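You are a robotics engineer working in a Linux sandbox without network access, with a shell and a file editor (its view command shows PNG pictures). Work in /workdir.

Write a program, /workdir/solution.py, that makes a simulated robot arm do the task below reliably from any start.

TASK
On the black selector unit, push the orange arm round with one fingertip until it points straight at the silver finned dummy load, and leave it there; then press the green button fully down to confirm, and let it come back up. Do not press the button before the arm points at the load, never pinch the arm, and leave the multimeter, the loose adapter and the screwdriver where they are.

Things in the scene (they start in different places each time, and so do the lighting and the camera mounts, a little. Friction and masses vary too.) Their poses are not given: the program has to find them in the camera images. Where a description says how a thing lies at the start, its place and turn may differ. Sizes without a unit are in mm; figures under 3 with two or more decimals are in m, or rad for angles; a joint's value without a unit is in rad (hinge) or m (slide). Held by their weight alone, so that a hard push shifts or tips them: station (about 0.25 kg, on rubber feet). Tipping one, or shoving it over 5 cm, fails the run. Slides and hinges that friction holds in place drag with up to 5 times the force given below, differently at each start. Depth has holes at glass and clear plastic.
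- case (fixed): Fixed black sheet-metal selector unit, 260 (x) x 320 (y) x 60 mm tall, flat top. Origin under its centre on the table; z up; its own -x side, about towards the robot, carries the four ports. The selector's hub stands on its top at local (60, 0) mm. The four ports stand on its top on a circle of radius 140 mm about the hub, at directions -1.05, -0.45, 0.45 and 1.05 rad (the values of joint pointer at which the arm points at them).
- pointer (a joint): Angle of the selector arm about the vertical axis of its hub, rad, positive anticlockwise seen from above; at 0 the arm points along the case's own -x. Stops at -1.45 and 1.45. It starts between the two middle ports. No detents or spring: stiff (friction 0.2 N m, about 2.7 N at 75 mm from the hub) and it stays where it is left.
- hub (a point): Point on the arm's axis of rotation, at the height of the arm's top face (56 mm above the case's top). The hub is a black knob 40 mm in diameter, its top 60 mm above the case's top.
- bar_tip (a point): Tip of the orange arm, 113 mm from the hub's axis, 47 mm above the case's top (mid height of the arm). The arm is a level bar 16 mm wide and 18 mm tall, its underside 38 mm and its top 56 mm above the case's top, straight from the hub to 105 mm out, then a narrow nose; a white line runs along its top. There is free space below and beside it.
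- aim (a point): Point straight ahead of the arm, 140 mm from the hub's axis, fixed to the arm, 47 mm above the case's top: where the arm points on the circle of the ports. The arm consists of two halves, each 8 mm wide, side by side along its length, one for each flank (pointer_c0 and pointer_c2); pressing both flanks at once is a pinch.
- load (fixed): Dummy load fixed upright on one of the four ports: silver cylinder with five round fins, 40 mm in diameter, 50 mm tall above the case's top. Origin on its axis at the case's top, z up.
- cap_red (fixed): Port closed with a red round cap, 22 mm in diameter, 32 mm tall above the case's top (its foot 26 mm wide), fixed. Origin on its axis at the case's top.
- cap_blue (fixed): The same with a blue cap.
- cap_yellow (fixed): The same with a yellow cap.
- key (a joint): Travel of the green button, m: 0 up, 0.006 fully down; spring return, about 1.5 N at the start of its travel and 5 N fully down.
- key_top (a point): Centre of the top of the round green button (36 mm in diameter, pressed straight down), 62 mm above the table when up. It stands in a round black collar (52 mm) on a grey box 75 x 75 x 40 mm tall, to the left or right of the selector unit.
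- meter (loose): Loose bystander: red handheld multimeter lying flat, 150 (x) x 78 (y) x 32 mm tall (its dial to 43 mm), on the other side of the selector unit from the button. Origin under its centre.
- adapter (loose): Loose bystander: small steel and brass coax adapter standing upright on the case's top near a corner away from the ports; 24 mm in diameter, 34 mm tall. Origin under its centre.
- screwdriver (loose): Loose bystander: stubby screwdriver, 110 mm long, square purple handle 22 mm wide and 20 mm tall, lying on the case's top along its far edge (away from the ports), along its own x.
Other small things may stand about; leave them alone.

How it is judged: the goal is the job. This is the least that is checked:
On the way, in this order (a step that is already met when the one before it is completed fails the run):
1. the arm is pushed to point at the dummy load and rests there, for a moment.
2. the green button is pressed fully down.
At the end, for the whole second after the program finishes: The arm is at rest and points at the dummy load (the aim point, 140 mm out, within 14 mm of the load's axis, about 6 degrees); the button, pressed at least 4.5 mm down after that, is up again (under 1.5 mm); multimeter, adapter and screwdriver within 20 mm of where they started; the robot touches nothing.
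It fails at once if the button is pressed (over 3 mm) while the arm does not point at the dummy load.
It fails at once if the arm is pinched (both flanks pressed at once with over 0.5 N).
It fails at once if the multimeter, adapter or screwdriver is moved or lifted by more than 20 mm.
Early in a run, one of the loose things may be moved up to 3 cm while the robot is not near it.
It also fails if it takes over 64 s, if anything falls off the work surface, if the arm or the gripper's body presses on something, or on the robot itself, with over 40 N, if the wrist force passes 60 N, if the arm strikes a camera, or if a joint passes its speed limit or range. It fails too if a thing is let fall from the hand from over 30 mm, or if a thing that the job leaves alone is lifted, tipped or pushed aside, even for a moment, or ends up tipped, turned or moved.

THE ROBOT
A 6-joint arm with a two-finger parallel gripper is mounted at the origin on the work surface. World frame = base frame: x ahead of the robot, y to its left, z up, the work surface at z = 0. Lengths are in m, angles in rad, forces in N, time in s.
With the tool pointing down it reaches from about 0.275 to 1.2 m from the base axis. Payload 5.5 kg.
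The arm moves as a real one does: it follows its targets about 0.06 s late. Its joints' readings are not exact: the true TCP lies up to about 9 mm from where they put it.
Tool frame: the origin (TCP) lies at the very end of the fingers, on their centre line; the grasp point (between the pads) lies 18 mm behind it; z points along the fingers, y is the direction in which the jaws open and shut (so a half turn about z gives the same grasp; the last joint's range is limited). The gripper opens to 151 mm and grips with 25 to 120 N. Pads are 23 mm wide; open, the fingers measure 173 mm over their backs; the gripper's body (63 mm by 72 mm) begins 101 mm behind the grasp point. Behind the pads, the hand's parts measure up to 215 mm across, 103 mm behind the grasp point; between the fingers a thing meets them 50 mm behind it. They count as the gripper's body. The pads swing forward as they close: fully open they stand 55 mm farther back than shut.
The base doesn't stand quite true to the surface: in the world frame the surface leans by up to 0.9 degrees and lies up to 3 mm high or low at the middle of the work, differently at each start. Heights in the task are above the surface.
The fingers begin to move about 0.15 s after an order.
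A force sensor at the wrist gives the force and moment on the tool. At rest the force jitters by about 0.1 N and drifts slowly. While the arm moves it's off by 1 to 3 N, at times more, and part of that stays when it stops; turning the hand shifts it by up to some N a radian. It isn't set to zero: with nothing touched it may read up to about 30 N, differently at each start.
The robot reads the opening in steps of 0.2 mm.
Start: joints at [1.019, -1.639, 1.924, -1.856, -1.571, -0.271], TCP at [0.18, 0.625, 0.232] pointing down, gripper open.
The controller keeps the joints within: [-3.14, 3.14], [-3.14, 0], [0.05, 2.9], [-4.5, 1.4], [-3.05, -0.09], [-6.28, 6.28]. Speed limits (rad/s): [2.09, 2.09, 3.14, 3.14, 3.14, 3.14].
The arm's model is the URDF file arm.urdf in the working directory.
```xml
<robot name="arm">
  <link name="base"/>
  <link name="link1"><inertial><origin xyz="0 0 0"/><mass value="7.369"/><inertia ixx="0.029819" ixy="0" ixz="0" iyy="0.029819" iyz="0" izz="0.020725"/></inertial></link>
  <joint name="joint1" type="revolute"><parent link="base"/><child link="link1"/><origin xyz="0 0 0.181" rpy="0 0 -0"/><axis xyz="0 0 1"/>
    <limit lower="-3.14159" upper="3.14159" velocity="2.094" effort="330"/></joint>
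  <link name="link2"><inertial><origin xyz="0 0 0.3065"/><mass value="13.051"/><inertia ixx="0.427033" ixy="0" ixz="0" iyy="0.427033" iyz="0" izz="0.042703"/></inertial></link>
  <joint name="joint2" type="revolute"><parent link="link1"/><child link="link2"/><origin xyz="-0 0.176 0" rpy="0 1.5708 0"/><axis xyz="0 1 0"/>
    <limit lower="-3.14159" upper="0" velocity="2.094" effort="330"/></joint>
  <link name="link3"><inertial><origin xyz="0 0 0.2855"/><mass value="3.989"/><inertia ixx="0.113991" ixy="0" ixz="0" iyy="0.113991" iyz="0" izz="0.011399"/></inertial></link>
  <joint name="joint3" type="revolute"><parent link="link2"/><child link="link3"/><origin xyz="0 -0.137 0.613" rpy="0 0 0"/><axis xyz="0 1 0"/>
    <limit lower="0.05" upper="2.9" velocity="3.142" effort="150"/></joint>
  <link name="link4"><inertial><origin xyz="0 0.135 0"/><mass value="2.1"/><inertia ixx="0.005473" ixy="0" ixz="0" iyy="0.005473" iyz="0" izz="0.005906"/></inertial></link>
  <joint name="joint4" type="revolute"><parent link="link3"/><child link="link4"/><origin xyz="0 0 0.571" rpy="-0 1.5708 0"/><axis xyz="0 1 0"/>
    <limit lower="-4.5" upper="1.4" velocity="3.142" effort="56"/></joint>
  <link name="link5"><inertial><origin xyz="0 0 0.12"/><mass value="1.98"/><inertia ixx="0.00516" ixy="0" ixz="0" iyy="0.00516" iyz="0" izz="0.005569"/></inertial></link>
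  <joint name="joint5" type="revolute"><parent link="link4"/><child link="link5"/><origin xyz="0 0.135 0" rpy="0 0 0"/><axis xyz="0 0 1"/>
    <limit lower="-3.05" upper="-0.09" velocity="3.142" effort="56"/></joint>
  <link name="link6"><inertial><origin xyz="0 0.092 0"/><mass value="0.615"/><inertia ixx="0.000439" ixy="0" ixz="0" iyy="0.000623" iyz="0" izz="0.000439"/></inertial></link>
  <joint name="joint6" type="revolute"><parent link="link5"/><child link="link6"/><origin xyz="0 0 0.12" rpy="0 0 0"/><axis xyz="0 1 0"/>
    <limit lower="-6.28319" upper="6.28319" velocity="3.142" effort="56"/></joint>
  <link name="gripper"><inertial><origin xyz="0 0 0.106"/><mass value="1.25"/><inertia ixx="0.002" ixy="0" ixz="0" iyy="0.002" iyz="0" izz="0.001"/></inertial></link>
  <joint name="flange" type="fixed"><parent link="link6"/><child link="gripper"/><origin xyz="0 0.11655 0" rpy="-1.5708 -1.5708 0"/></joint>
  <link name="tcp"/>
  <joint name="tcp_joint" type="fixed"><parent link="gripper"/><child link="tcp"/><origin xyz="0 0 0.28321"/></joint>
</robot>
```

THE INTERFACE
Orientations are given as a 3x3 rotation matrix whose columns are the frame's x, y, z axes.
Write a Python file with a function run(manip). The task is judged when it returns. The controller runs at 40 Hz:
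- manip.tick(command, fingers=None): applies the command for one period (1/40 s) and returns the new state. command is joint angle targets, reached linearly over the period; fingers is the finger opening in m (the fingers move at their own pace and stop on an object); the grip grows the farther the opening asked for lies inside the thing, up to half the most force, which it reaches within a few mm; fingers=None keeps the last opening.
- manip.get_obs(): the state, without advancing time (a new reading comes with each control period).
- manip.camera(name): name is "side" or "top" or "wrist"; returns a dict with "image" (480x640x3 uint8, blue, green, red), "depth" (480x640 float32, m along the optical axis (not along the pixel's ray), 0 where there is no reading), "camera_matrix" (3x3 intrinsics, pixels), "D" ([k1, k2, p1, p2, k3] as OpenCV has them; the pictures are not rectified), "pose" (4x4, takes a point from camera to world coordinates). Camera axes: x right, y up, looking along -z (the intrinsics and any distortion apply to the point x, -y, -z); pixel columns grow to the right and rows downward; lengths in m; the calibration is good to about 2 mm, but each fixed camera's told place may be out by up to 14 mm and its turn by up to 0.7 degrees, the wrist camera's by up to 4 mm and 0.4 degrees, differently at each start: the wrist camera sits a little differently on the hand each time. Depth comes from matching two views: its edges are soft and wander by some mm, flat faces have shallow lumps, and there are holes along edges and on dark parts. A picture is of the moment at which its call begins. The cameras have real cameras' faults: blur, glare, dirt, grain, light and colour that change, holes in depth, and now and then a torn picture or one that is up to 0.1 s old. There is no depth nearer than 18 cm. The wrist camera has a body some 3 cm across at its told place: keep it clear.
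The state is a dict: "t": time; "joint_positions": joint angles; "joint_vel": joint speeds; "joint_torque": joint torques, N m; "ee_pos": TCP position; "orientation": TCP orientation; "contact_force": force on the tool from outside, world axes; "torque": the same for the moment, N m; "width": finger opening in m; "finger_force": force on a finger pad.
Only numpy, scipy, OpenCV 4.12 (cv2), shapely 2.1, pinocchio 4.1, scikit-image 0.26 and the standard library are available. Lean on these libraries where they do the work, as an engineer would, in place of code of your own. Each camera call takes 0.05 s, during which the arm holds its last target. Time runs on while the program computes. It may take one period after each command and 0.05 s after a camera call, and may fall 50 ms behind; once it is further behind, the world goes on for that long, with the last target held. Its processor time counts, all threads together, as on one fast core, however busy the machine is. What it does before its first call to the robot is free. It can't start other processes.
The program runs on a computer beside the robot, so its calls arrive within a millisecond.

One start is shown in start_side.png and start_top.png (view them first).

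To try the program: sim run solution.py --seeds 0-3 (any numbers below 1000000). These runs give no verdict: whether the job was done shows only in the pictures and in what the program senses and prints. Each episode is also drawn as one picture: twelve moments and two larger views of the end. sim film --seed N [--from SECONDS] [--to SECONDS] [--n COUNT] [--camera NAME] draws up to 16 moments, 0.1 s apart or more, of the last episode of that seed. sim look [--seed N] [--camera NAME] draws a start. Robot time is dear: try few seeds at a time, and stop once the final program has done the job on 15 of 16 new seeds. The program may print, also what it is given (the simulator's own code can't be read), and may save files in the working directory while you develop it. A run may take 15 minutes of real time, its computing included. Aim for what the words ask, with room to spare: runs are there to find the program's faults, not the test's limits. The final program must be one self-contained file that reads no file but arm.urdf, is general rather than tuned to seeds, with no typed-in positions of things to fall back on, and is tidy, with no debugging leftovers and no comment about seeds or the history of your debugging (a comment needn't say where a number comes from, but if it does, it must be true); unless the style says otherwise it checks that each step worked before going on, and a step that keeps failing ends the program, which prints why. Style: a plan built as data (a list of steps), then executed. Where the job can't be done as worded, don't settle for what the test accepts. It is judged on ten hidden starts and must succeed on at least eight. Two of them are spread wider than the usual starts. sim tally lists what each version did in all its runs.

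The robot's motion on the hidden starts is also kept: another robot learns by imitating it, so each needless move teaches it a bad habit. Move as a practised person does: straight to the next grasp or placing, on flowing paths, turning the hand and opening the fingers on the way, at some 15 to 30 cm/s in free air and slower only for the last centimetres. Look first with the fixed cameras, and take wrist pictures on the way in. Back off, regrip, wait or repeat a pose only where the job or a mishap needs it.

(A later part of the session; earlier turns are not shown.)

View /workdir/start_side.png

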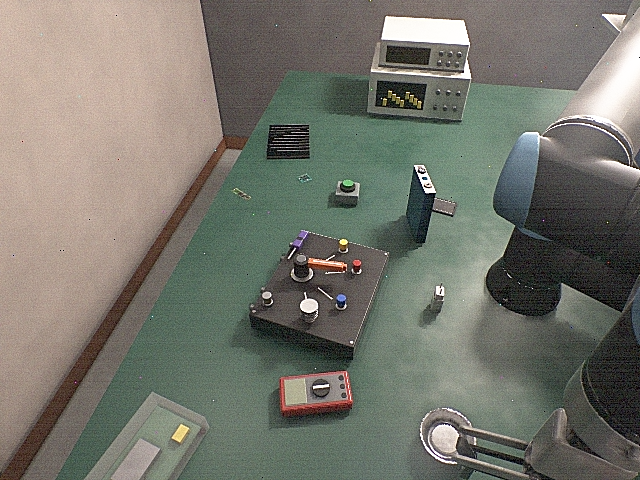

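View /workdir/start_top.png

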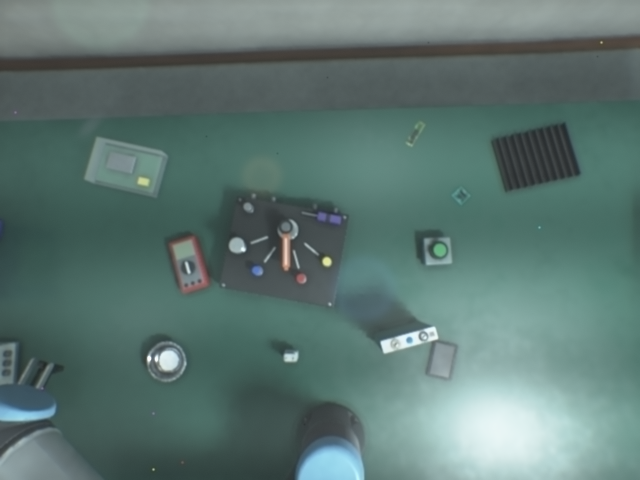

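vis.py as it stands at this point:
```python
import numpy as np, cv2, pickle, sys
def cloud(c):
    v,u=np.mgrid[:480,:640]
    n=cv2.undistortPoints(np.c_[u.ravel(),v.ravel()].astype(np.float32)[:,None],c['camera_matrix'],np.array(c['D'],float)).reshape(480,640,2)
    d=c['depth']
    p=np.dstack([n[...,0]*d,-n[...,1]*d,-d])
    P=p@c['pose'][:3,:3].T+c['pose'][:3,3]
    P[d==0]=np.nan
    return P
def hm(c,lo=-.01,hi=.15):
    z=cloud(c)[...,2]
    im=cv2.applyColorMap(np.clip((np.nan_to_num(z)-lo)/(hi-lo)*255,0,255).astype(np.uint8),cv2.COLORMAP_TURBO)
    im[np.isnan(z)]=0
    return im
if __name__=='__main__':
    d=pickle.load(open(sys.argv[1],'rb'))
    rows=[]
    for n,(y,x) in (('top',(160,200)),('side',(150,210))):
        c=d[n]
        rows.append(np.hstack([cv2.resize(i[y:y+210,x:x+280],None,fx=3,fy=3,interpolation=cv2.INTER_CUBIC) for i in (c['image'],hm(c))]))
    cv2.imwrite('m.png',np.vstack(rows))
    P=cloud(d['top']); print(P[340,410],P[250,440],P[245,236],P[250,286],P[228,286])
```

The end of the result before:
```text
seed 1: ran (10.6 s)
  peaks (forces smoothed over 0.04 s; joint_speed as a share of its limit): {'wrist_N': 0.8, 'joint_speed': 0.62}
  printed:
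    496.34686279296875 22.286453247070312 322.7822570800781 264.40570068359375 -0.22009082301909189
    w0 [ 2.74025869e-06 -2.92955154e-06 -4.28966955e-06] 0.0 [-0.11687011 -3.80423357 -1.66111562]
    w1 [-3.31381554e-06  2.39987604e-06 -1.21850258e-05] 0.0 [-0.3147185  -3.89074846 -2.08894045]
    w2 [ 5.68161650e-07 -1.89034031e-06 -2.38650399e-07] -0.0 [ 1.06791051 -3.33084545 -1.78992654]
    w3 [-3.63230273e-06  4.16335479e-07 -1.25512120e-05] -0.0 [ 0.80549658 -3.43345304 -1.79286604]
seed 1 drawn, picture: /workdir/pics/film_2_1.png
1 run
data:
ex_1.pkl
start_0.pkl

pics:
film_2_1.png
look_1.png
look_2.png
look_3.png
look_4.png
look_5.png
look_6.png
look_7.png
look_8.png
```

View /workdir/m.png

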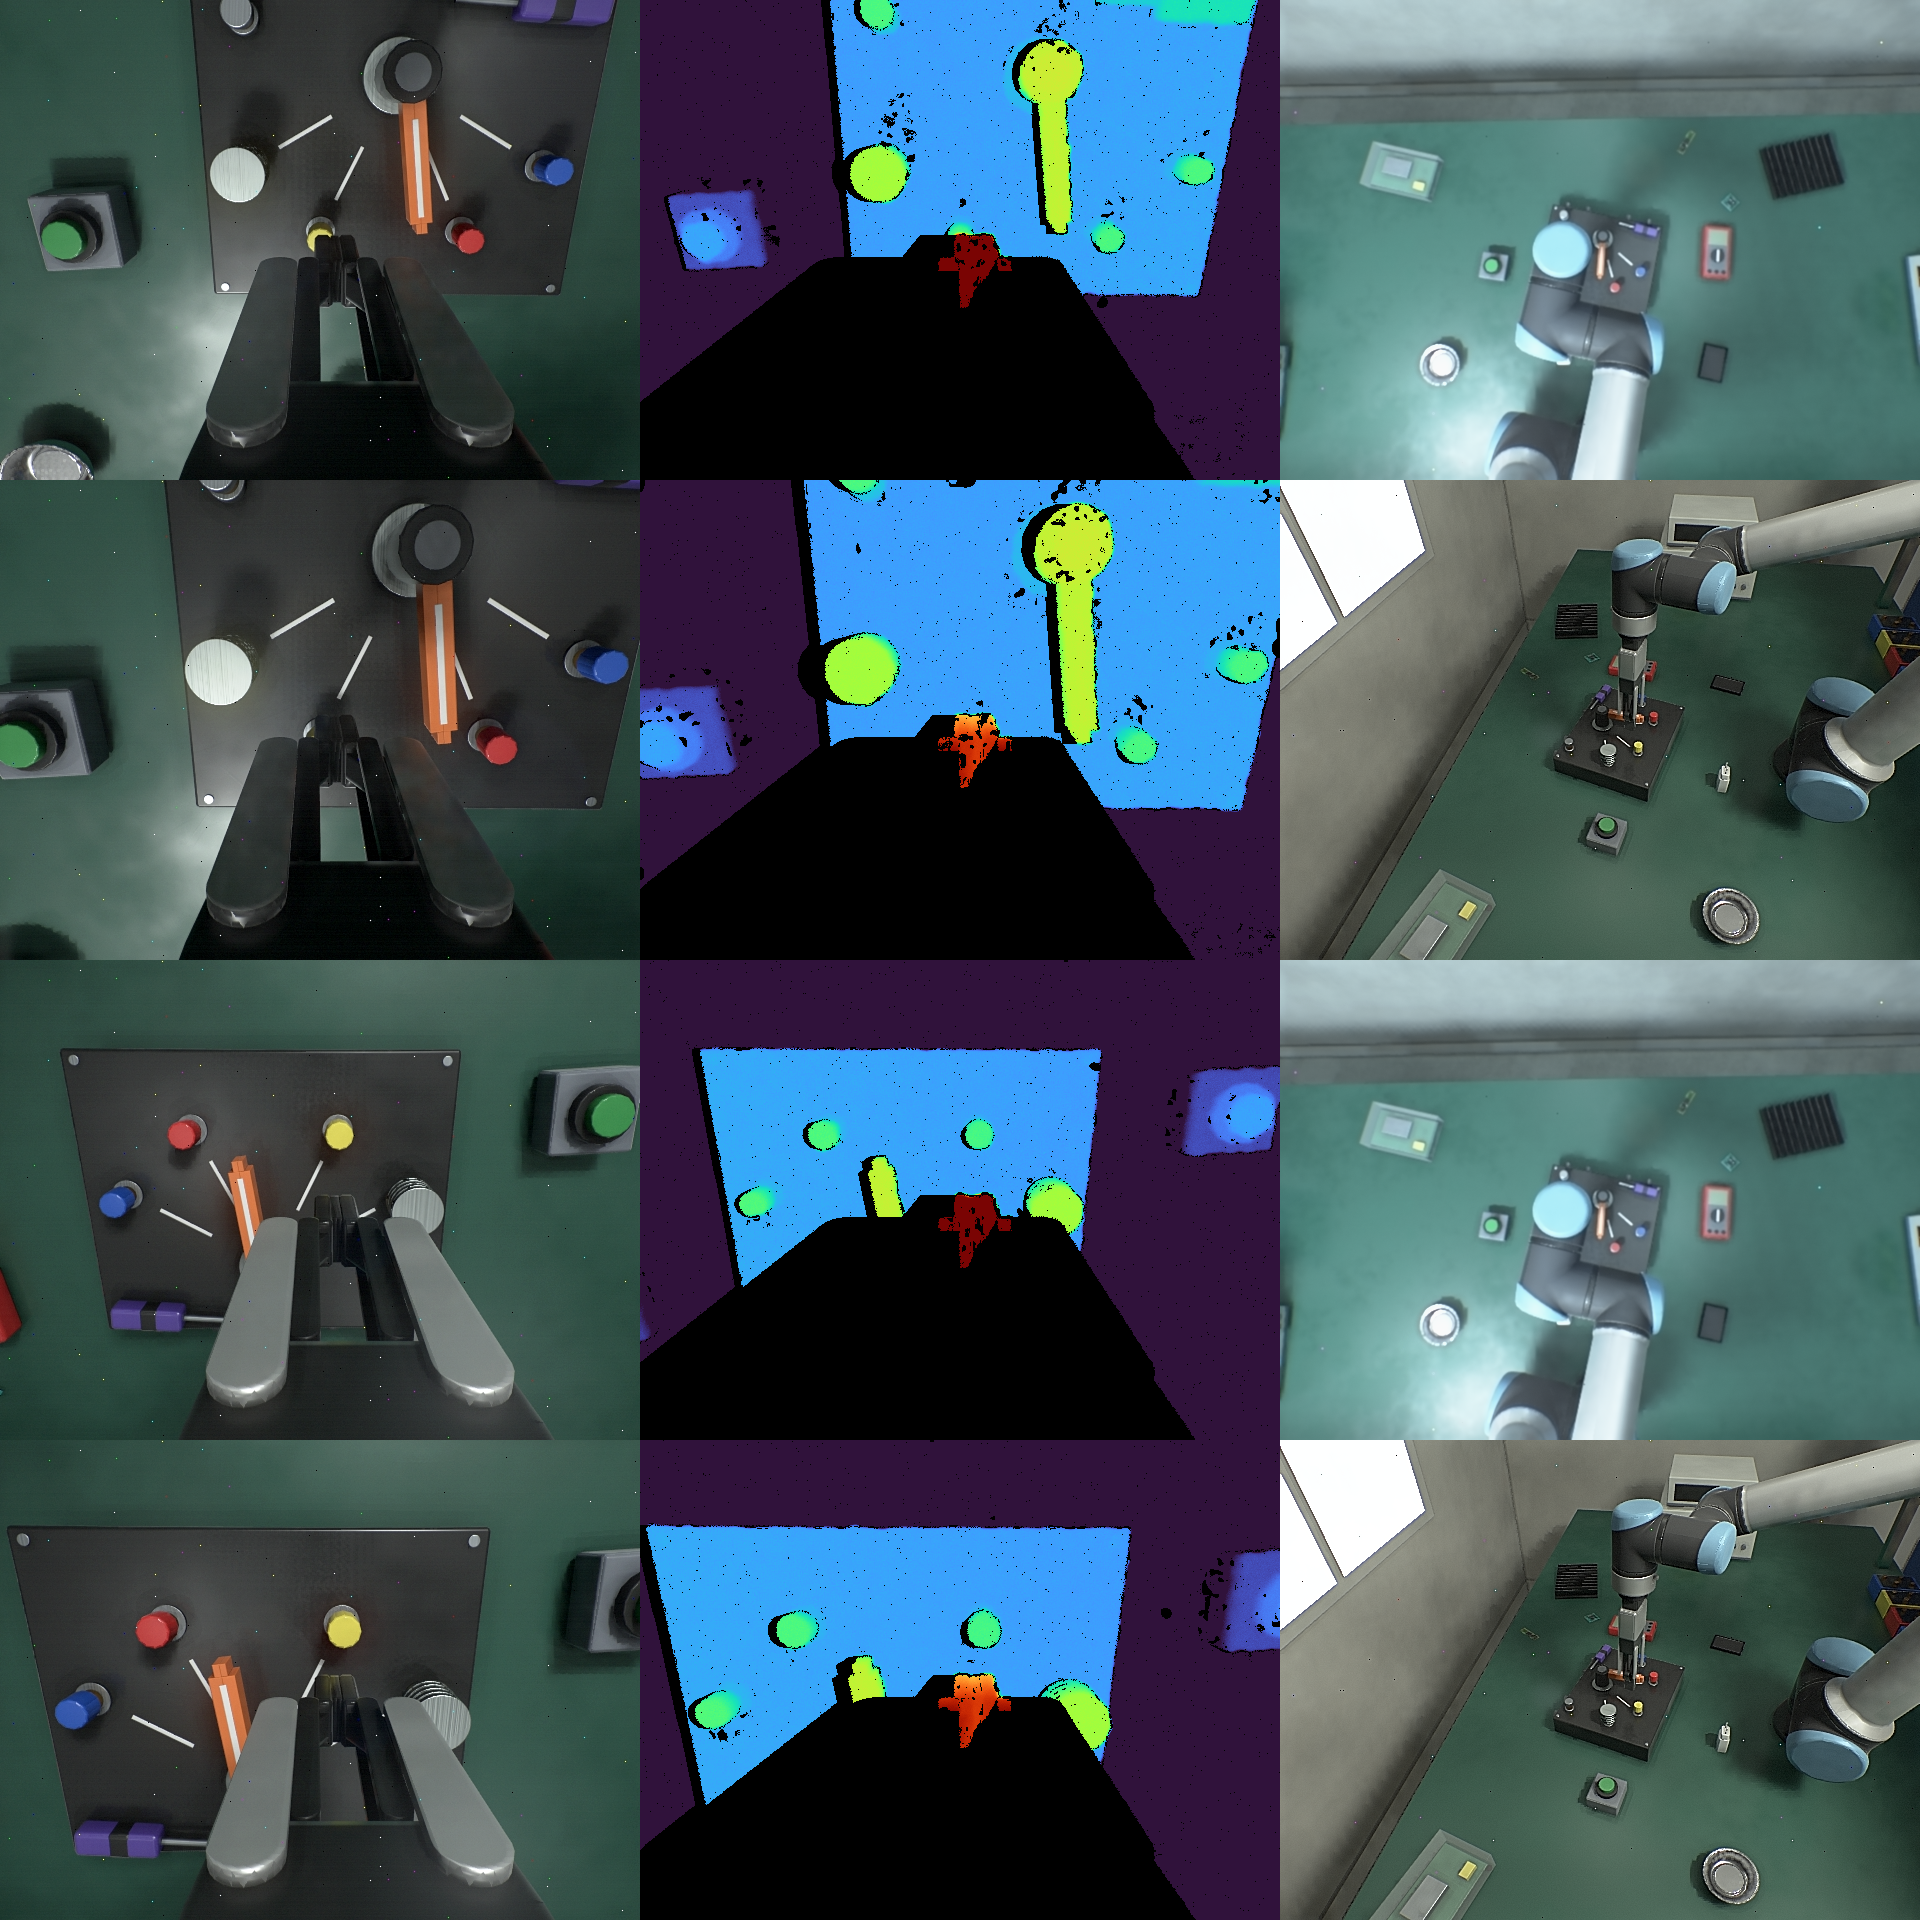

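```bash
cd /workdir; cat > a.py <<'E'
from vis import *
np.set_printoptions(precision=4,suppress=True)
d=pickle.load(open('data/ex_1.pkl','rb'))
for k in ('w0','w1','w2'):
    c=d[k];o=c['obs'];P=cloud(c);T=(P-o['ee_pos'])@o['orientation']
    print(k,(c['pose'][:3,3]-o['ee_pos'])@o['orientation'])
    m=(T[...,2]<.008)&(np.abs(T[...,1])<.06)&(np.abs(T[...,0])<.03)
    t=T[m]*1000
    for z in range(-60,8,5):
        s=t[(t[:,2]>z)&(t[:,2]<=z+5)]
        if len(s)>5:print(z,len(s),np.percentile(s[:,0],[5,50,95]),np.percentile(s[:,1],[1,50,99]))
    z=P[...,2];print('case',np.nanmedian(z[(z>.05)&(z<.07)]),'table',np.nanmedian(z[z<.02]))
    print(np.histogram(z[(z>.1)&(z<.13)],np.arange(.1,.131,.002))[0])
c=d['w1'];im=cv2.resize(c['image'][200:360,230:450],None,fx=5,fy=5,interpolation=cv2.INTER_CUBIC)
im=(255*(im/255.)**.5).astype(np.uint8)
im2=cv2.resize(d['side1']['image'][160:320,240:460],None,fx=5,fy=5,interpolation=cv2.INTER_CUBIC)
cv2.imwrite('m.png',np.vstack([im,im2]))
E
python3 a.py
```

View /workdir/m.png

View /workdir/pics/film_2_1.png

```text
w0 [ 0.082  -0.0108 -0.2231]
-60 35 [11.8029 12.097  12.5524] [-18.7833 -13.069   11.257 ]
-55 143 [11.4538 12.111  12.5405] [-19.7171 -13.5293  10.9857]
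-50 265 [-6.434   4.0362 12.2573] [-20.0904 -10.0371  11.356 ]
-45 582 [-10.2621   5.5561  12.0611] [-19.1066  -6.7865  10.4309]
-40 406 [-4.2452  7.5668 11.0684] [-12.3259  -2.8559   8.4988]
-35 156 [ 9.7558 10.6039 11.2571] [-13.0953  -3.211    6.7044]
-30 127 [ 9.6923 10.55   11.2408] [-13.2812  -2.5322  11.5495]
-25 102 [ 8.996  10.4327 11.4037] [-13.4705  -3.9166   7.8893]
-20 111 [ 9.4772 10.7478 11.5173] [-13.4798  -3.795    7.0312]
-15 97 [ 8.9614 10.8753 11.6265] [-13.5769  -4.6154   8.0029]
-10 77 [ 7.2722 10.7013 11.3799] [-12.7039  -1.2698  10.3327]
-5 27 [ 2.8764  9.5605 10.367 ] [-12.4739  -1.6708   9.8053]
0 19 [-0.6952  8.1256  9.3468] [-12.0123  -0.8595  13.7706]
5 8 [-2.7631  6.843   7.6213] [-8.747   4.723  10.9468]
case 0.06629139035988402 table 0.005517599589368871
[ 176   45   52   68   89  131  229 1572  950  233  925 2346 1538  514
    2]
w1 [ 0.082  -0.0108 -0.2231]
-60 29 [11.7547 12.0635 12.48  ] [-19.8166 -13.5138  11.1582]
-55 86 [11.5797 12.1722 12.6183] [-19.4027 -11.8235  11.3266]
-50 181 [-6.2177  8.5652 12.4707] [-20.3016 -10.0348  10.0394]
-45 543 [-10.1996   6.2882  12.1796] [-19.4005  -6.7732  10.3771]
-40 393 [-3.6668  5.958  11.2086] [-11.8818  -2.2993  10.4687]
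-35 99 [ 9.6422 10.6558 11.4575] [-13.3347  -3.7245   8.1701]
-30 115 [ 7.9374 10.6327 11.2999] [-12.9358  -4.0793  12.4178]
-25 142 [ 9.3051 10.6188 11.3428] [-13.4974  -4.469    9.1399]
-20 103 [ 9.5545 10.5992 11.4844] [-13.0251  -5.3348   7.4784]
-15 87 [ 9.5037 10.7022 11.456 ] [-13.0647  -4.7091   7.4963]
-10 67 [ 9.5987 10.5149 11.2551] [-12.7815  -3.4771   7.6625]
-5 28 [ 5.2801 10.178  10.6097] [-12.4821  -3.6279   9.302 ]
0 15 [5.7376 8.3577 8.9775] [-10.9042  -5.9829   8.633 ]
case 0.0661718316502769 table 0.005021239902317121
[ 129   62   88  117  238  272  341 2752  951  338 1561 3727 2282  718
    3]
w2 [ 0.082  -0.0108 -0.2231]
-60 31 [11.8149 12.2175 12.8703] [-18.9424 -14.3629  10.9986]
-55 148 [11.4628 12.1783 12.7703] [-19.9212 -11.8106  11.1431]
-50 255 [-6.5268  5.2153 12.4099] [-19.9165 -10.0365  11.3524]
-45 584 [-10.3259   6.419   12.0323] [-19.5439  -6.7226  11.3295]
-40 335 [-2.4405  8.087  11.0347] [-12.6925  -2.915   11.0587]
-35 154 [ 9.1616 10.462  11.0542] [-12.8894  -3.2159   9.7563]
-30 137 [ 9.5789 10.5116 11.2451] [-12.9322  -2.0606   6.5442]
-25 134 [ 9.4172 10.688  11.6001] [-13.4787  -2.4003   8.1054]
-20 120 [ 9.3069 10.681  11.873 ] [-13.534   -3.5126   7.4051]
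-15 118 [ 9.1943 10.7161 11.6109] [-13.0845  -2.8304   6.4451]
-10 79 [ 9.0753 10.5082 11.5049] [-13.1245  -4.0002   6.884 ]
-5 31 [ 7.3495  9.6021 10.5416] [-11.914   -2.7571   7.191 ]
0 11 [6.78   7.8355 8.9812] [-12.0892  -4.8325   7.3849]
5 6 [7.196  7.4399 7.7305] [-11.5294 -10.1288   4.4176]
case 0.06675668664452555 table 0.004866677813543108
[ 321   74   64   49   75   88  154 1045  315   70  176  859  125    0
    0]
```

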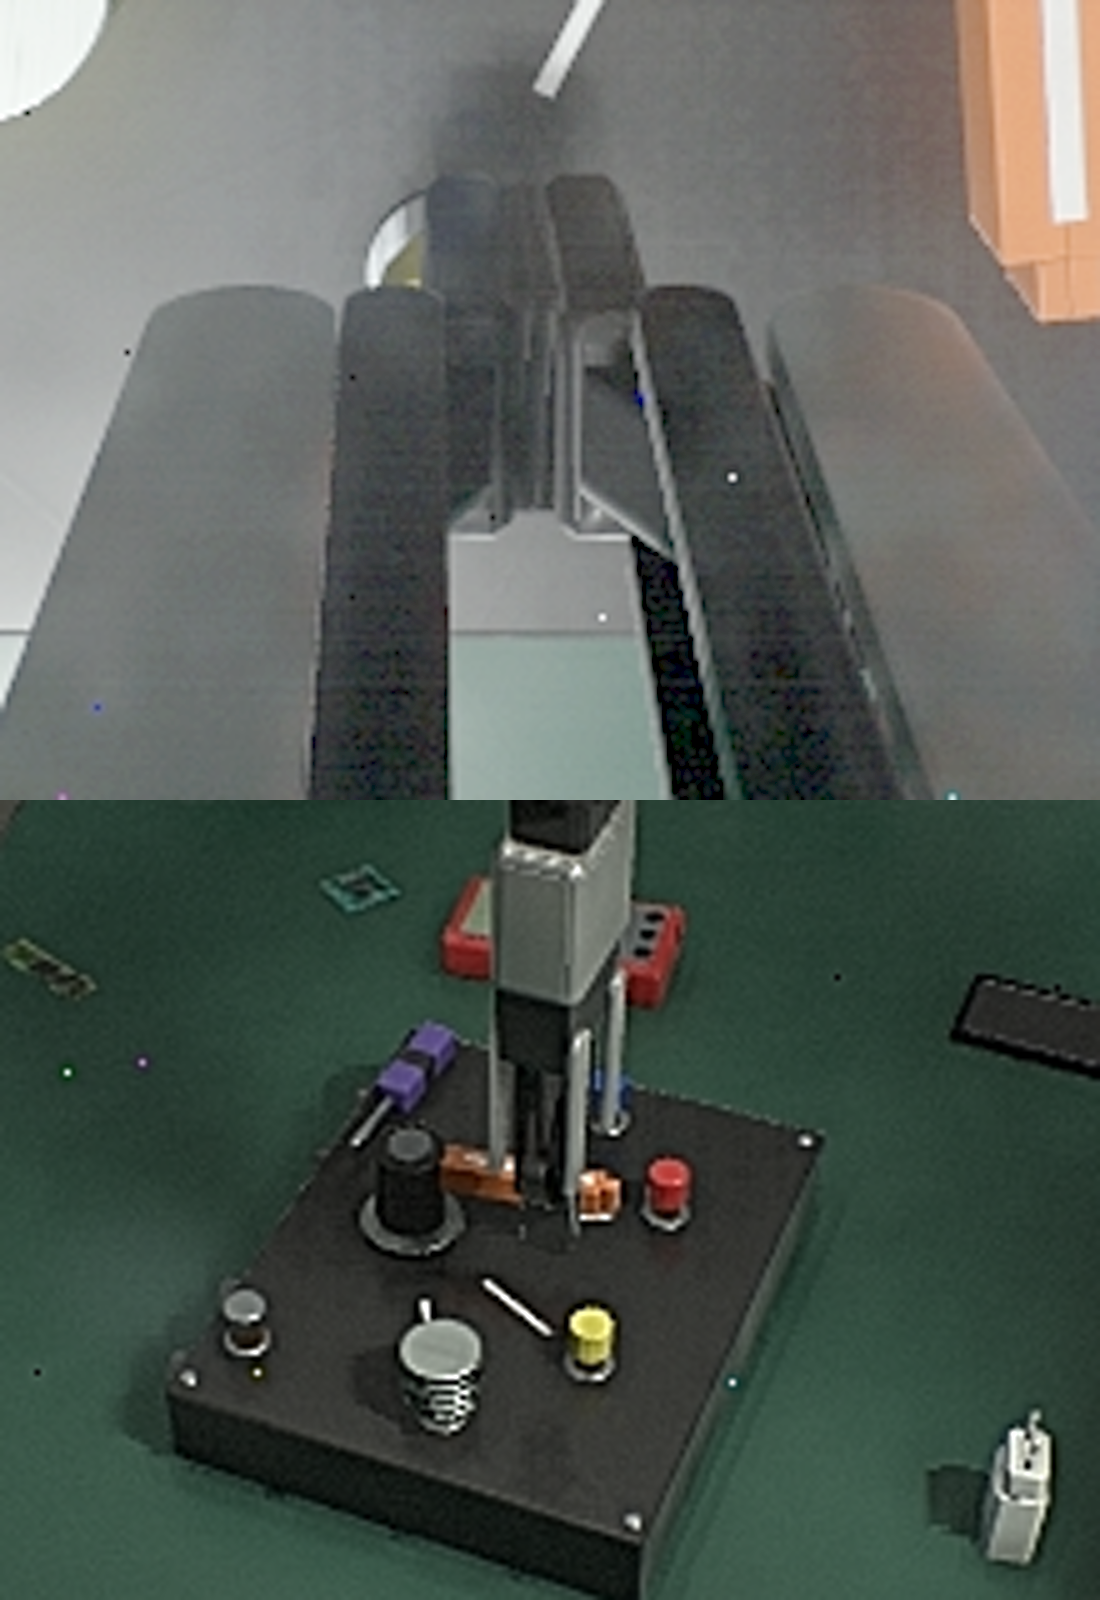

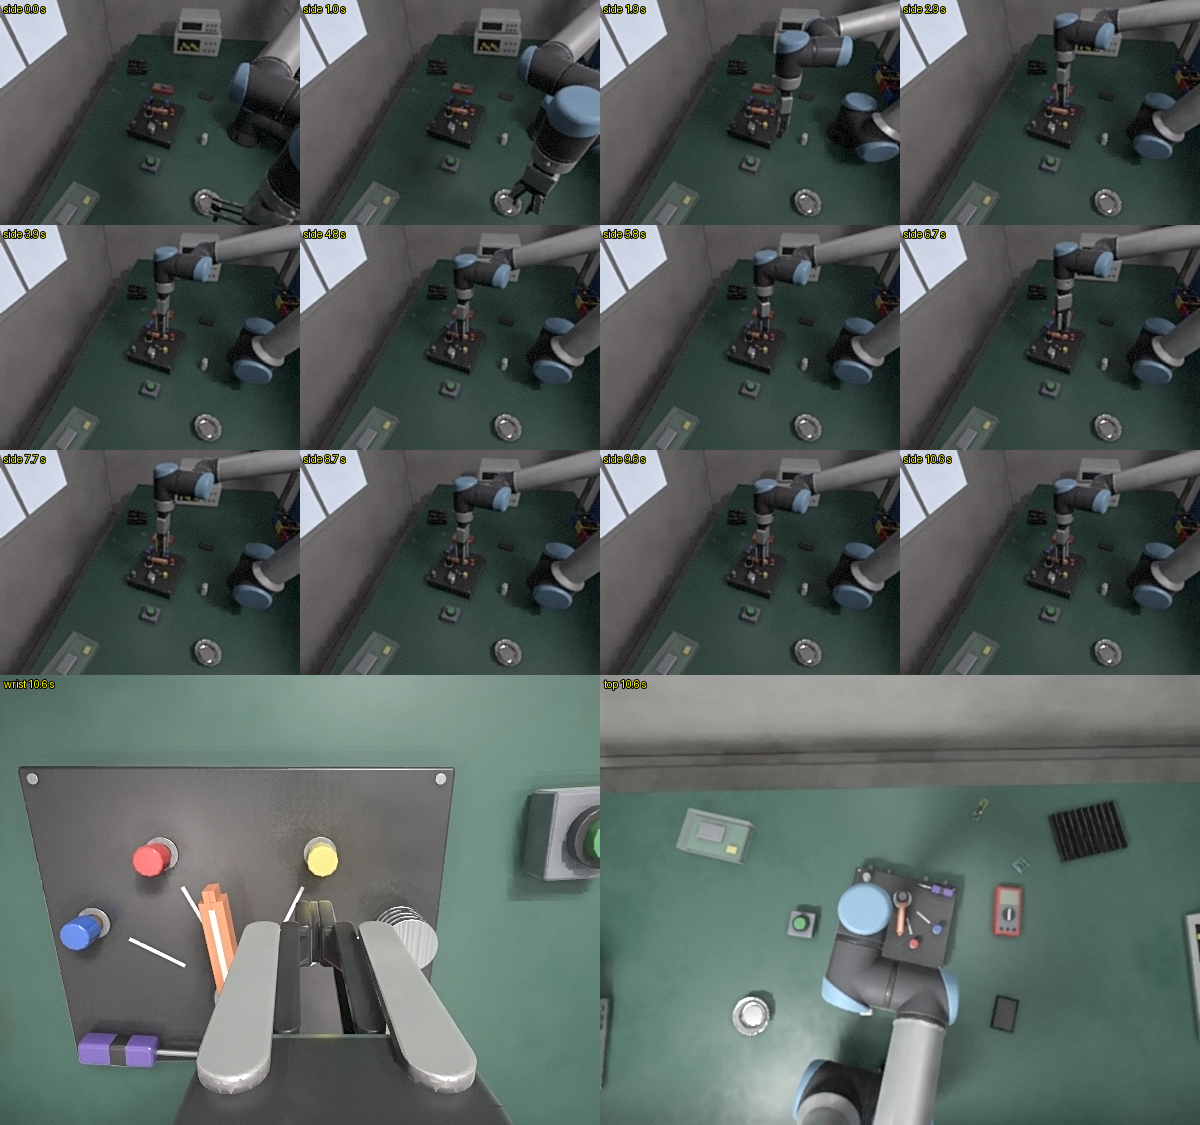

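```bash
cd /workdir; cat > solution.py <<'E'
"""Push the selector's arm round to the dummy load, then press the green button.

The top camera finds everything roughly and the wrist camera refines it on the
way in. The hand works shut and pointing down, so a pose is (x, y, z, yaw), yaw
being the direction of the tool's x axis, the side that carries the camera.
The arm is pushed with the back of one fingertip, the camera facing the hub.
"""
from collections import namedtuple

import cv2
import numpy as np
import pinocchio as pin
from scipy import ndimage
from shapely import LineString, dwithin, points

cv2.setNumThreads(1)

# The things (m, rad). Heights on the selector unit are above the case's top.
CASE_SIZE, CASE_HEIGHT = (0.260, 0.320), 0.060
HUB_OFFSET, HUB_RADIUS, HUB_HEIGHT = 0.060, 0.020, 0.060
ARM_HALF_WIDTH, ARM_TOP, ARM_UNDERSIDE = 0.008, 0.056, 0.038
PORT_CIRCLE, PORT_ANGLES = 0.140, (-1.05, -0.45, 0.45, 1.05)
LOAD_RADIUS, LOAD_HEIGHT = 0.020, 0.050
KEY_RADIUS, KEY_HEIGHT, KEY_TRAVEL, KEY_BOX_HEIGHT = 0.018, 0.062, 0.006, 0.040

# The robot.
PERIOD = 1 / 40
TIP_HALF_X, TIP_HALF_Y = 0.011, 0.011   # half sizes of the shut fingertips
AIR_SPEED, NEAR_SPEED, PUSH_SPEED, PRESS_SPEED = 0.28, 0.16, 0.07, 0.015
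TURN_SPEED = 1.2
BLEND_TIME = 0.4                        # corners and starts are rounded over this

# The job.
PUSH_RADIUS = 0.082                     # from the hub to the fingertip, along the arm
PUSH_GAP = 0.010                        # left between fingertip and flank on the way down
SIGHT_RADIUS, SIGHT_HEIGHT = 0.105, 0.170   # wrist camera sees hub and ports from here
KEY_SIGHT_HEIGHT = 0.095
HEADROOM = 0.035
AIM_TOLERANCE = 0.04
BUMP_FORCE, PUSH_FORCE, PRESS_FORCE = 15.0, 30.0, 11.0
PICTURE_TRIES = 4


class Fault(Exception):
    """A step did not work; the message says why."""


def require(condition, why):
    if not condition:
        raise Fault(why)


def unit(angle):
    return np.array([np.cos(angle), np.sin(angle)])


def bearing(vector):
    return np.arctan2(vector[1], vector[0])


def wrap(angle):
    return (angle + np.pi) % (2 * np.pi) - np.pi


# ------------------------------------------------------------------ motion

def smooth_path(start, legs):
    """One pose per period along legs of (pose, speed), at rest at both ends."""
    poses, times = [start], [0.0]
    for pose, speed in legs:
        step = pose - poses[-1]
        times.append(times[-1] + max(np.linalg.norm(step[:3]) / speed,
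                                     abs(step[3]) / TURN_SPEED, 1e-6))
        poses.append(pose)
    window = np.hanning(round(BLEND_TIME / PERIOD) + 2)[1:-1]
    t = np.arange(1 - len(window), np.ceil(times[-1] / PERIOD) + len(window)) * PERIOD
    return np.column_stack([np.convolve(np.interp(t, times, axis), window / window.sum(), "valid")
                            for axis in np.transpose(poses)])


class Robot:
    """Moves the shut hand, pointing down, and watches the wrist force."""

    def __init__(self, manip):
        self.model = pin.buildModelFromUrdf("arm.urdf")
        self.data = self.model.createData()
        self.tcp = self.model.getFrameId("tcp")
        self.manip = manip
        self.state = manip.get_obs()
        self.joints = np.array(self.state["joint_positions"])
        self.pose = np.append(self.state["ee_pos"], bearing(self.state["orientation"][:, 0]))
        self.forces = [self.state["contact_force"]]

    def solve(self, pose):
        c, s = unit(pose[3])
        rotation = np.array([[c, s, 0], [s, -c, 0], [0, 0, -1]])
        q = self.joints
        for _ in range(10):
            pin.framesForwardKinematics(self.model, self.data, q)
            frame = self.data.oMf[self.tcp]
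            error = np.append(pose[:3] - frame.translation, pin.log3(rotation @ frame.rotation.T))
            if np.abs(error).max() < 1e-6:
                break
            q = q + np.linalg.solve(pin.computeFrameJacobian(
                self.model, self.data, q, self.tcp, pin.LOCAL_WORLD_ALIGNED), error)
        require(np.abs(error).max() < 1e-4 and np.all(q > self.model.lowerPositionLimit)
                and np.all(q < self.model.upperPositionLimit), "the pose is out of reach")
        return q

    def command(self, pose):
        self.joints, self.pose = self.solve(pose), pose
        self.state = self.manip.tick(self.joints, fingers=0.0)
        self.forces.append(self.state["contact_force"])

    def hold(self, seconds):
        for _ in range(round(seconds / PERIOD)):
            self.command(self.pose)

    def force(self):
        """The wrist force, its offset included, over the last few periods."""
        return np.mean(self.forces[-4:], axis=0)

    def move(self, legs, max_force=BUMP_FORCE):
        """Follow the legs; on meeting more than max_force, ease back along them and raise."""
        path, offset = smooth_path(self.pose, legs), self.force()
        for i, pose in enumerate(path):
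            self.command(pose)
            if np.linalg.norm(self.forces[-1] - offset) > max_force:
                for earlier in smooth_path(pose, [(path[max(i - 8, 0)], NEAR_SPEED)]):
                    self.command(earlier)
                raise Fault("the hand met unexpected resistance")

    def near_yaw(self, yaw):
        return self.pose[3] + wrap(yaw - self.pose[3])


# ------------------------------------------------------------------ pictures

Patch = namedtuple("Patch", "colour rise xy cell")


def height_at(plane, xy):
    """A plane is (a, b, c) in z = a x + b y + c."""
    return xy @ plane[:2] + plane[2]


def raised(plane, height):
    return plane + (0, 0, height)


def chroma(colour, channel, against):
    """How far one colour channel exceeds the strongest of some others, whatever the brightness."""
    return (colour[..., channel] - colour[..., against].max(axis=-1)) / (colour.sum(axis=-1) + 30)


def disc(radius, cell):
    reach = np.arange(-round(radius / cell), round(radius / cell) + 1) * cell
    return (np.hypot(*np.meshgrid(reach, reach)) <= radius).astype(np.uint8)


class View:
    """One picture with depth, in world coordinates."""

    def __init__(self, picture):
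        self.image, self.depth = picture["image"], picture["depth"]
        self.lens = np.asarray(picture["camera_matrix"], float), np.asarray(picture["D"], float)
        self.rotation = picture["pose"][:3, :3] * (1, -1, -1)
        self.origin = picture["pose"][:3, 3]

    def cloud(self, stride, max_depth=np.inf):
        depth = self.depth[::stride, ::stride]
        rows, cols = np.nonzero((depth > 0) & (depth < max_depth))
        require(len(rows) > 0, "the picture has no depth")
        pixels = np.column_stack([cols, rows]).astype(np.float32) * stride
        rays = cv2.convertPointsToHomogeneous(cv2.undistortPoints(pixels[:, None], *self.lens))[:, 0]
        return rays * depth[rows, cols, None] @ self.rotation.T + self.origin

    def level_plane(self, centre, radius, z):
        """The nearly level surface that is seen round centre at about height z."""
        cloud = self.cloud(6)
        cloud = cloud[(np.linalg.norm(cloud[:, :2] - centre, axis=1) < radius)
                      & (np.abs(cloud[:, 2] - z) < 0.03)]
        require(len(cloud) > 100, "no level surface is seen where one should be")
        plane = np.array([0, 0, np.median(cloud[:, 2])])
        for band in (0.012, 0.006, 0.004):
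            near = cloud[np.abs(cloud[:, 2] - height_at(plane, cloud[:, :2])) < band]
            plane = np.linalg.lstsq(np.column_stack([near[:, :2], np.ones(len(near))]),
                                    near[:, 2], rcond=None)[0]
        return plane

    def patch(self, plane, centre, half_size, cell, heading=0.0):
        """The picture projected on to a grid in a plane; columns run along heading.

        rise is the height above the plane of what is seen there, NaN at holes.
        """
        cols, rows = (2 * round(half / cell) + 1 for half in half_size)
        axes = cell * np.column_stack([unit(heading), unit(heading + np.pi / 2)])
        to_xy = np.column_stack([axes, centre - axes @ (cols // 2, rows // 2)])
        to_world = np.vstack([to_xy, plane[:2] @ to_xy + (0, 0, plane[2])])
        to_camera = self.rotation.T @ (to_world - np.outer(self.origin, (0, 0, 1)))
        maps = cv2.initUndistortRectifyMap(*self.lens, None, np.linalg.inv(to_camera),
                                           (cols, rows), cv2.CV_32FC1)
        grid = np.dstack([*np.meshgrid(np.arange(cols), np.arange(rows)), np.ones((rows, cols))])
        depth = cv2.remap(self.depth, *maps, cv2.INTER_NEAREST)
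        above = self.origin[2] - height_at(plane, self.origin[:2])
        rise = np.where(depth > 0, above * (1 - depth / (grid @ to_camera[2])), np.nan)
        colour = cv2.remap(self.image, *maps, cv2.INTER_LINEAR).astype(np.float32)
        return Patch(colour, rise, grid @ to_xy.T, cell)


def fill_holes(values):
    nearest = ndimage.distance_transform_edt(np.isnan(values), return_distances=False,
                                             return_indices=True)
    return values[tuple(nearest)]


def find_case(bench, height):
    """Centre and direction of the selector unit's own x axis, from a map of heights."""
    mask = ((height > 0.75 * CASE_HEIGHT) & (height < 2.5 * CASE_HEIGHT)).astype(np.uint8)
    mask = cv2.morphologyEx(mask, cv2.MORPH_OPEN, disc(0.05, bench.cell))
    count, labels = cv2.connectedComponents(mask)
    for label in range(1, count):
        centre, size, degrees = cv2.minAreaRect(bench.xy[labels == label].astype(np.float32))
        if np.allclose(sorted(size), CASE_SIZE, atol=0.03):
            axis = unit(np.radians(degrees + 90 * (size[0] > size[1])))
            return np.array(centre), bearing(axis * np.sign(axis @ centre))
    raise Fault("the selector unit is not seen")


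def find_load_port(view, case_top, hub, case_yaw):
    """Direction from the hub of the port that carries the bulkiest thing."""
    headings = case_yaw + np.pi + np.array(PORT_ANGLES)
    bulk = []
    for heading in headings:
        port = view.patch(raised(case_top, LOAD_HEIGHT), hub + PORT_CIRCLE * unit(heading),
                          (LOAD_RADIUS, LOAD_RADIUS), 0.002)
        bulk.append(np.mean(np.clip(fill_holes(port.rise) / LOAD_HEIGHT + 1, 0, 1)))
    second, best = np.argsort(bulk)[-2:]
    require(bulk[best] > 1.4 * bulk[second], "the dummy load cannot be told from the caps")
    return headings[best]


def find_arm_roughly(view, case_top, hub):
    """Direction from the hub in which the orange lies."""
    patch = view.patch(raised(case_top, ARM_TOP), hub, (0.11, 0.11), 0.002)
    offset = patch.xy - hub
    radius = np.linalg.norm(offset, axis=-1)
    orange = chroma(patch.colour, 2, [0]) * (radius > 0.04) * (radius < 0.105)
    arm = orange > max(0.6 * orange.max(), 0.03)
    require(arm.sum() > 20, "the orange arm is not seen")
    return bearing(np.median(offset[arm], axis=0))


def find_key_roughly(bench, height):
    """The greenest spot that stands as high as the button on a box as high as the button's."""
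    face = disc(0.7 * KEY_RADIUS, bench.cell).astype(np.float32)
    box = disc(0.035, bench.cell).astype(np.float32)
    green = chroma(bench.colour, 1, [0, 2])
    face_green, box_green = (cv2.filter2D(green, -1, k / k.sum()) for k in (face, box))
    face_height, box_height = (cv2.filter2D(height, -1, k / k.sum()) for k in (face, box))
    fits = (np.abs(face_height - KEY_HEIGHT) < 0.014) & (np.abs(box_height - KEY_BOX_HEIGHT) < 0.016)
    score = (face_green - box_green) * fits
    require(score.max() > 0.02, "the green button is not seen")
    return bench.xy[score > 0.8 * score.max()].mean(axis=0)


def find_disc(patch, evidence, radius, name):
    """Centre of the disc that best fits the evidence: 1 on it, -1 off it, 0 unknown."""
    face = disc(radius, patch.cell)
    rim = round(0.005 / patch.cell)
    template = 2.0 * np.pad(face, rim) - disc((len(face) // 2 + rim) * patch.cell, patch.cell)
    score = cv2.filter2D(evidence.astype(np.float32), -1, template, borderType=cv2.BORDER_CONSTANT)
    score /= np.abs(template).sum()
    require(score.max() > 0.45, f"the {name} is not seen")
    return patch.xy[score > score.max() - 0.02].mean(axis=0)


def find_round_top(view, plane, guess, radius, name):
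    """Centre of a round flat top that lies in a plane. What is higher only hides it."""
    patch = view.patch(plane, guess, (radius + 0.04, radius + 0.04), 0.001)
    evidence = 1.0 * (np.abs(patch.rise) < 0.005) - (patch.rise < -0.005)
    return find_disc(patch, evidence, radius, name)


def find_arm_line(view, case_top, hub, guess):
    """Direction of the white line on the arm, and the hub's centre moved on to that line."""
    patch = view.patch(raised(case_top, ARM_TOP), hub + 0.065 * unit(guess), (0.035, 0.035),
                       0.0005, guess)
    orange = cv2.GaussianBlur(chroma(patch.colour, 2, [0]), (0, 0), 1.5)
    across = np.ones((round(ARM_HALF_WIDTH / patch.cell) + 1, 1), np.uint8)
    groove = cv2.morphologyEx(orange, cv2.MORPH_BLACKHAT, across)
    groove = cv2.GaussianBlur(groove, (0, 0), 2.0)
    rows, strength = groove.argmax(axis=0), groove.max(axis=0)
    line = patch.xy[rows, np.arange(len(rows))][strength > max(0.4 * strength.max(), 0.02)]
    require(len(line) * patch.cell > 0.03, "the line on the arm is not seen")
    fit = cv2.fitLine((line * 1000).astype(np.float32), cv2.DIST_WELSCH, 0, 0.001, 0.001).ravel()
    along, through = fit[:2] * np.sign(fit[:2] @ unit(guess)), fit[2:] / 1000
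    on_line = through + along * (along @ (hub - through))
    require(np.linalg.norm(on_line - hub) < 0.004, "the line on the arm misses the hub")
    return bearing(along), on_line


def find_key(view, table, guess):
    """Centre of the button's top."""
    plane = raised(table, KEY_HEIGHT)
    patch = view.patch(plane, guess, (KEY_RADIUS + 0.035, KEY_RADIUS + 0.035), 0.001)
    level = np.abs(patch.rise) < 0.012
    green = cv2.GaussianBlur(chroma(patch.colour, 1, [0, 2]), (0, 0), 1.0)
    require(level.sum() > 200, "the green button is not seen")
    shade = np.percentile(green[level & (green > 0)], 90) if np.any(green[level] > 0) else np.inf
    face = (green > 0.5 * shade) & ~(patch.rise < -0.012)
    evidence = np.where(face, 1.0, -1.0) * ~(patch.rise > 0.012)
    centre = find_disc(patch, evidence, KEY_RADIUS, "green button")
    top = level & (np.linalg.norm(patch.xy - centre, axis=-1) < 0.7 * KEY_RADIUS)
    require(top.sum() > 20, "the green button has no depth")
    return np.append(centre, height_at(plane, centre) + np.median(patch.rise[top]))


def find_fingertips(view, state):
    """Where the wrist camera sees the fingertips, in x and y of the tool: its mounting error.

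    Zero if they are not seen well.
    """
    cloud = (view.cloud(1, max_depth=0.25) - state["ee_pos"]) @ state["orientation"]
    face = cloud[np.all(np.abs(cloud - (TIP_HALF_X, 0, -0.02)) < (0.008, 0.02, 0.012), axis=1)]
    if len(face) < 100:
        return np.zeros(2)
    left, right = np.percentile(face[:, 1], (2, 98))
    if abs(right - left - 2 * TIP_HALF_Y) > 0.005:
        return np.zeros(2)
    return np.array([np.median(face[:, 0]) - TIP_HALF_X, (left + right) / 2])


# ------------------------------------------------------------------ the job

class Job:
    """What is known of the scene, and the actions and checks of the plan."""

    def __init__(self, manip):
        self.robot = Robot(manip)
        self.mount_error = np.zeros(2)
        self.push_side = 0      # +1, -1: the fingertip is down, pushing anticlockwise, clockwise
        self.push_angle = 0.0

    def look(self, camera, read):
        """Read a picture; take another if it cannot be read."""
        for tries_left in reversed(range(PICTURE_TRIES)):
            try:
                return read(View(self.robot.manip.camera(camera)))
            except Fault:
                if not tries_left:
                    raise

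    def look_from_wrist(self, read):
        def corrected(view):
            state = self.robot.state
            view.origin = view.origin - state["orientation"][:, :2] @ self.mount_error
            return read(view)

        self.robot.hold(0.075)
        return self.look("wrist", corrected)

    def aim_error(self):
        return wrap(self.load_heading - self.arm_heading)

    def beside_arm(self, heading, side, gap, height, radius=PUSH_RADIUS):
        """Pose of the fingertip, a gap behind the flank of an arm that points along heading."""
        offset = side * (ARM_HALF_WIDTH + TIP_HALF_Y + gap)
        xy = self.hub + radius * unit(heading) - offset * unit(heading + np.pi / 2)
        return np.array([*xy, height_at(self.case_top, xy) + height,
                         self.robot.near_yaw(heading + np.pi)])

    def above_key(self, height):
        return np.append(self.key + (0, 0, height), self.robot.pose[3])

    def leave_arm(self):
        """Legs that draw the fingertip off the flank and up, if it is down."""
        side, self.push_side = self.push_side, 0
        if not side:
            return []
        return [(self.beside_arm(self.push_angle, side, 0.005, ARM_UNDERSIDE + 0.004), PUSH_SPEED),
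                (self.beside_arm(self.push_angle, side, 0.008, HUB_HEIGHT + HEADROOM), NEAR_SPEED)]

    def survey(self):
        def read(view):
            axis = view.rotation[:, 2]
            middle = (view.origin - axis * view.origin[2] / axis[2])[:2]
            self.table = view.level_plane(middle, 0.6, 0.0)
            self.bench = view.patch(raised(self.table, CASE_HEIGHT), middle, (0.45, 0.75), 0.004)
            self.bench_height = fill_holes(self.bench.rise) + CASE_HEIGHT
            centre, yaw = find_case(self.bench, self.bench_height)
            self.case_top = raised(self.table, CASE_HEIGHT)
            self.hub = centre + HUB_OFFSET * unit(yaw)
            self.load_heading = find_load_port(view, self.case_top, self.hub, yaw)
            self.arm_heading = find_arm_roughly(view, self.case_top, self.hub)
            key = find_key_roughly(self.bench, self.bench_height)
            self.key = np.append(key, height_at(self.table, key) + KEY_HEIGHT)

        self.look("top", read)

    def reach_over_arm(self):
        pose = self.beside_arm(self.arm_heading, np.sign(self.aim_error()), PUSH_GAP,
                               SIGHT_HEIGHT, SIGHT_RADIUS)
        self.robot.move([(pose, AIR_SPEED)])

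    def check_hand_shut(self):
        require(self.robot.state["width"] < 0.003, "the fingers have not shut")

    def sight_selector(self):
        def read(view):
            state = self.robot.state
            mount_error = find_fingertips(view, state)
            view.origin = view.origin - state["orientation"][:, :2] @ mount_error
            top = view.level_plane(self.hub + 0.06 * unit(self.arm_heading), 0.13,
                                   height_at(self.case_top, self.hub))
            hub = find_round_top(view, raised(top, HUB_HEIGHT), self.hub, HUB_RADIUS, "hub")
            arm_heading, hub = find_arm_line(view, top, hub, self.arm_heading)
            load = find_round_top(view, raised(top, LOAD_HEIGHT),
                                  hub + PORT_CIRCLE * unit(self.load_heading), LOAD_RADIUS, "dummy load")
            require(abs(np.linalg.norm(load - hub) - PORT_CIRCLE) < 0.005,
                    "the dummy load is not on the circle of the ports")
            # What the top camera told of the button is out by about as much as the hub was.
            lift = height_at(top, hub) - height_at(self.case_top, self.hub)
            self.key = self.key + np.append(hub - self.hub, lift)
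            self.mount_error, self.case_top, self.hub = mount_error, top, hub
            self.arm_heading, self.load_heading = arm_heading, bearing(load - hub)

        self.look_from_wrist(read)

    def push_arm(self):
        turn = self.aim_error()
        side = np.sign(turn)
        legs, start = [], self.push_angle
        if side != self.push_side:
            start = self.arm_heading
            legs = self.leave_arm() + [
                (self.beside_arm(start, side, PUSH_GAP, HUB_HEIGHT + 0.015), NEAR_SPEED),
                (self.beside_arm(start, side, PUSH_GAP, ARM_UNDERSIDE), 0.7 * NEAR_SPEED)]
        legs += [(self.beside_arm(start + part, side, 0, ARM_UNDERSIDE), PUSH_SPEED)
                 for part in np.linspace(0, turn, 24)]
        self.push_side, self.push_angle = side, start + turn
        self.robot.move(legs, PUSH_FORCE)

    def check_aim(self):
        def read(view):
            hub = find_round_top(view, raised(self.case_top, HUB_HEIGHT), self.hub, HUB_RADIUS, "hub")
            return find_arm_line(view, self.case_top, hub, self.push_angle)[0]

        self.arm_heading = self.look_from_wrist(read)
        report = f"the arm points {np.degrees(self.aim_error()):+.1f} degrees from the load"
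        require(abs(self.aim_error()) < AIM_TOLERANCE, report)
        return report

    def reach_over_key(self):
        route = LineString([self.robot.pose[:2], self.key[:2]])
        coarse = np.s_[::3, ::3]
        below = dwithin(route, points(self.bench.xy[coarse]), 0.07)
        tallest = self.bench_height[coarse][below].max()
        goal = self.above_key(max(KEY_SIGHT_HEIGHT, tallest + HEADROOM - KEY_HEIGHT))
        legs = self.leave_arm()
        if legs:
            legs[-1][0][2] = goal[2]
        self.robot.move(legs + [(goal, AIR_SPEED)], PUSH_FORCE)

    def read_key(self, view):
        table = view.level_plane(self.key[:2], 0.2, self.key[2] - KEY_HEIGHT)
        return find_key(view, table, self.key[:2])

    def sight_key(self):
        self.key = self.look_from_wrist(self.read_key)

    def press_key(self):
        """Come down on the button, slowly at the last, until its end stop pushes back."""
        robot = self.robot
        offset = robot.force()
        for pose in smooth_path(robot.pose, [(self.above_key(0.035), NEAR_SPEED),
                                             (self.above_key(0.007), 0.6 * NEAR_SPEED),
                                             (self.above_key(-KEY_TRAVEL - 0.010), PRESS_SPEED)]):
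            robot.command(pose)
            if robot.forces[-1][2] - offset[2] > PRESS_FORCE:
                break
        robot.hold(0.15)
        self.press_force = robot.force()[2] - offset[2]
        self.press_depth = self.key[2] - robot.state["ee_pos"][2]

    def check_pressed(self):
        report = (f"{self.press_force:.0f} N, {1000 * self.press_depth:.1f} mm "
                  "below where the button's top was seen")
        require(self.press_force > 0.7 * PRESS_FORCE and self.press_depth > 0,
                "the button has not met its end stop: " + report)
        return report

    def release_key(self):
        self.robot.move([(self.above_key(0.002), PUSH_SPEED), (self.above_key(0.07), NEAR_SPEED)],
                        np.inf)

    def check_released(self):
        sunk = self.key[2] - self.look_from_wrist(self.read_key)[2]
        report = f"the button's top is {1000 * sunk:+.1f} mm below where it was"
        require(sunk < KEY_TRAVEL / 2, report)
        return report


Step = namedtuple("Step", "name action check tries", defaults=(None, 1))

PLAN = [
    Step("survey the bench", Job.survey, tries=2),
    Step("reach over the arm", Job.reach_over_arm, Job.check_hand_shut, tries=2),
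    Step("sight hub, arm and load", Job.sight_selector, tries=2),
    Step("push the arm round", Job.push_arm, Job.check_aim, tries=4),
    Step("reach over the button", Job.reach_over_key),
    Step("sight the button", Job.sight_key, tries=2),
    Step("press the button", Job.press_key, Job.check_pressed, tries=2),
    Step("let the button up", Job.release_key, Job.check_released, tries=2),
]


def execute(job, step):
    """Carry out a step until its check passes; tell whether it did."""
    for _ in range(step.tries):
        try:
            step.action(job)
            report = step.check(job) if step.check else None
        except Fault as fault:
            print(f"{step.name}: failed, {fault}")
        else:
            print(f"{step.name}: {report or 'done'}")
            return True
    return False


def run(manip):
    job = Job(manip)
    for step in PLAN:
        if not execute(job, step):
            print(f"Stopped: could not {step.name}.")
            return
    print("Job done.")
E
cat > off.py <<'E'
import pickle,sys,glob,time,numpy as np,solution as S
np.set_printoptions(precision=4,suppress=True)
class M:
    def __init__(s,d): s.d=d
    def get_obs(s): return s.d.get('obs') or s.d['w0']['obs']
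    def camera(s,n): return s.d[n if n!='wrist' else 'w0']
    def tick(s,q,fingers=None): return s.get_obs()
for f in ('data/start_0.pkl','data/ex_1.pkl'):
    d=pickle.load(open(f,'rb'));j=S.Job(M(d));t=time.process_time();j.survey();print(time.process_time()-t,j.hub,j.arm_heading,j.load_heading,j.key,j.table)
t=time.process_time();j.sight_selector();print(time.process_time()-t,j.hub,j.arm_heading,j.load_heading,j.key,j.mount_error,j.case_top)
t=time.process_time();print(j.look_from_wrist(j.read_key),time.process_time()-t)
E
OMP_NUM_THREADS=1 python3 off.py
cat > dev.py <<'E'
import pickle,os,time,importlib.util,numpy as np
sp=importlib.util.spec_from_file_location('S','/workdir/solution.py');S=importlib.util.module_from_spec(sp);sp.loader.exec_module(S)
class P:
    def __init__(s,m): s.m=m;s.log=[];s.pics=[]
    def get_obs(s): return s.m.get_obs()
    def tick(s,q,fingers=None):
        o=s.m.tick(q,fingers);s.log.append((q,o));return o
    def camera(s,n):
        c=s.m.camera(n);s.pics.append((n,c,s.m.get_obs()));return c
def run(m):
    p=P(m)
    try: S.run(p)
    finally:
        k=f"data/run_{int(time.time()*1000)%10**9}.pkl";print(k);pickle.dump((p.log,p.pics),open(k,'wb'))
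E
```

```text
0.3548508939999997 [ 0.6616 -0.0899] 2.6779450445889865 2.2016349954604024 [ 0.4955 -0.3044  0.0647] [-0.004   0.0103  0.0078]
0.08904260800000019 [0.5522 0.0088] 3.0560873599115883 1.8941968899061934 [0.4835 0.3209 0.0586] [-0.0158  0.0093  0.0012]
0.038075610999999565 [ 0.569  -0.0126] 3.056087413359788 1.8726738241761136 [0.5003 0.2996 0.0721] [-0.0003 -0.0027] [-0.0056 -0.0059  0.0692]
[0.4998 0.2967 0.0671] 0.017427241000000038
```

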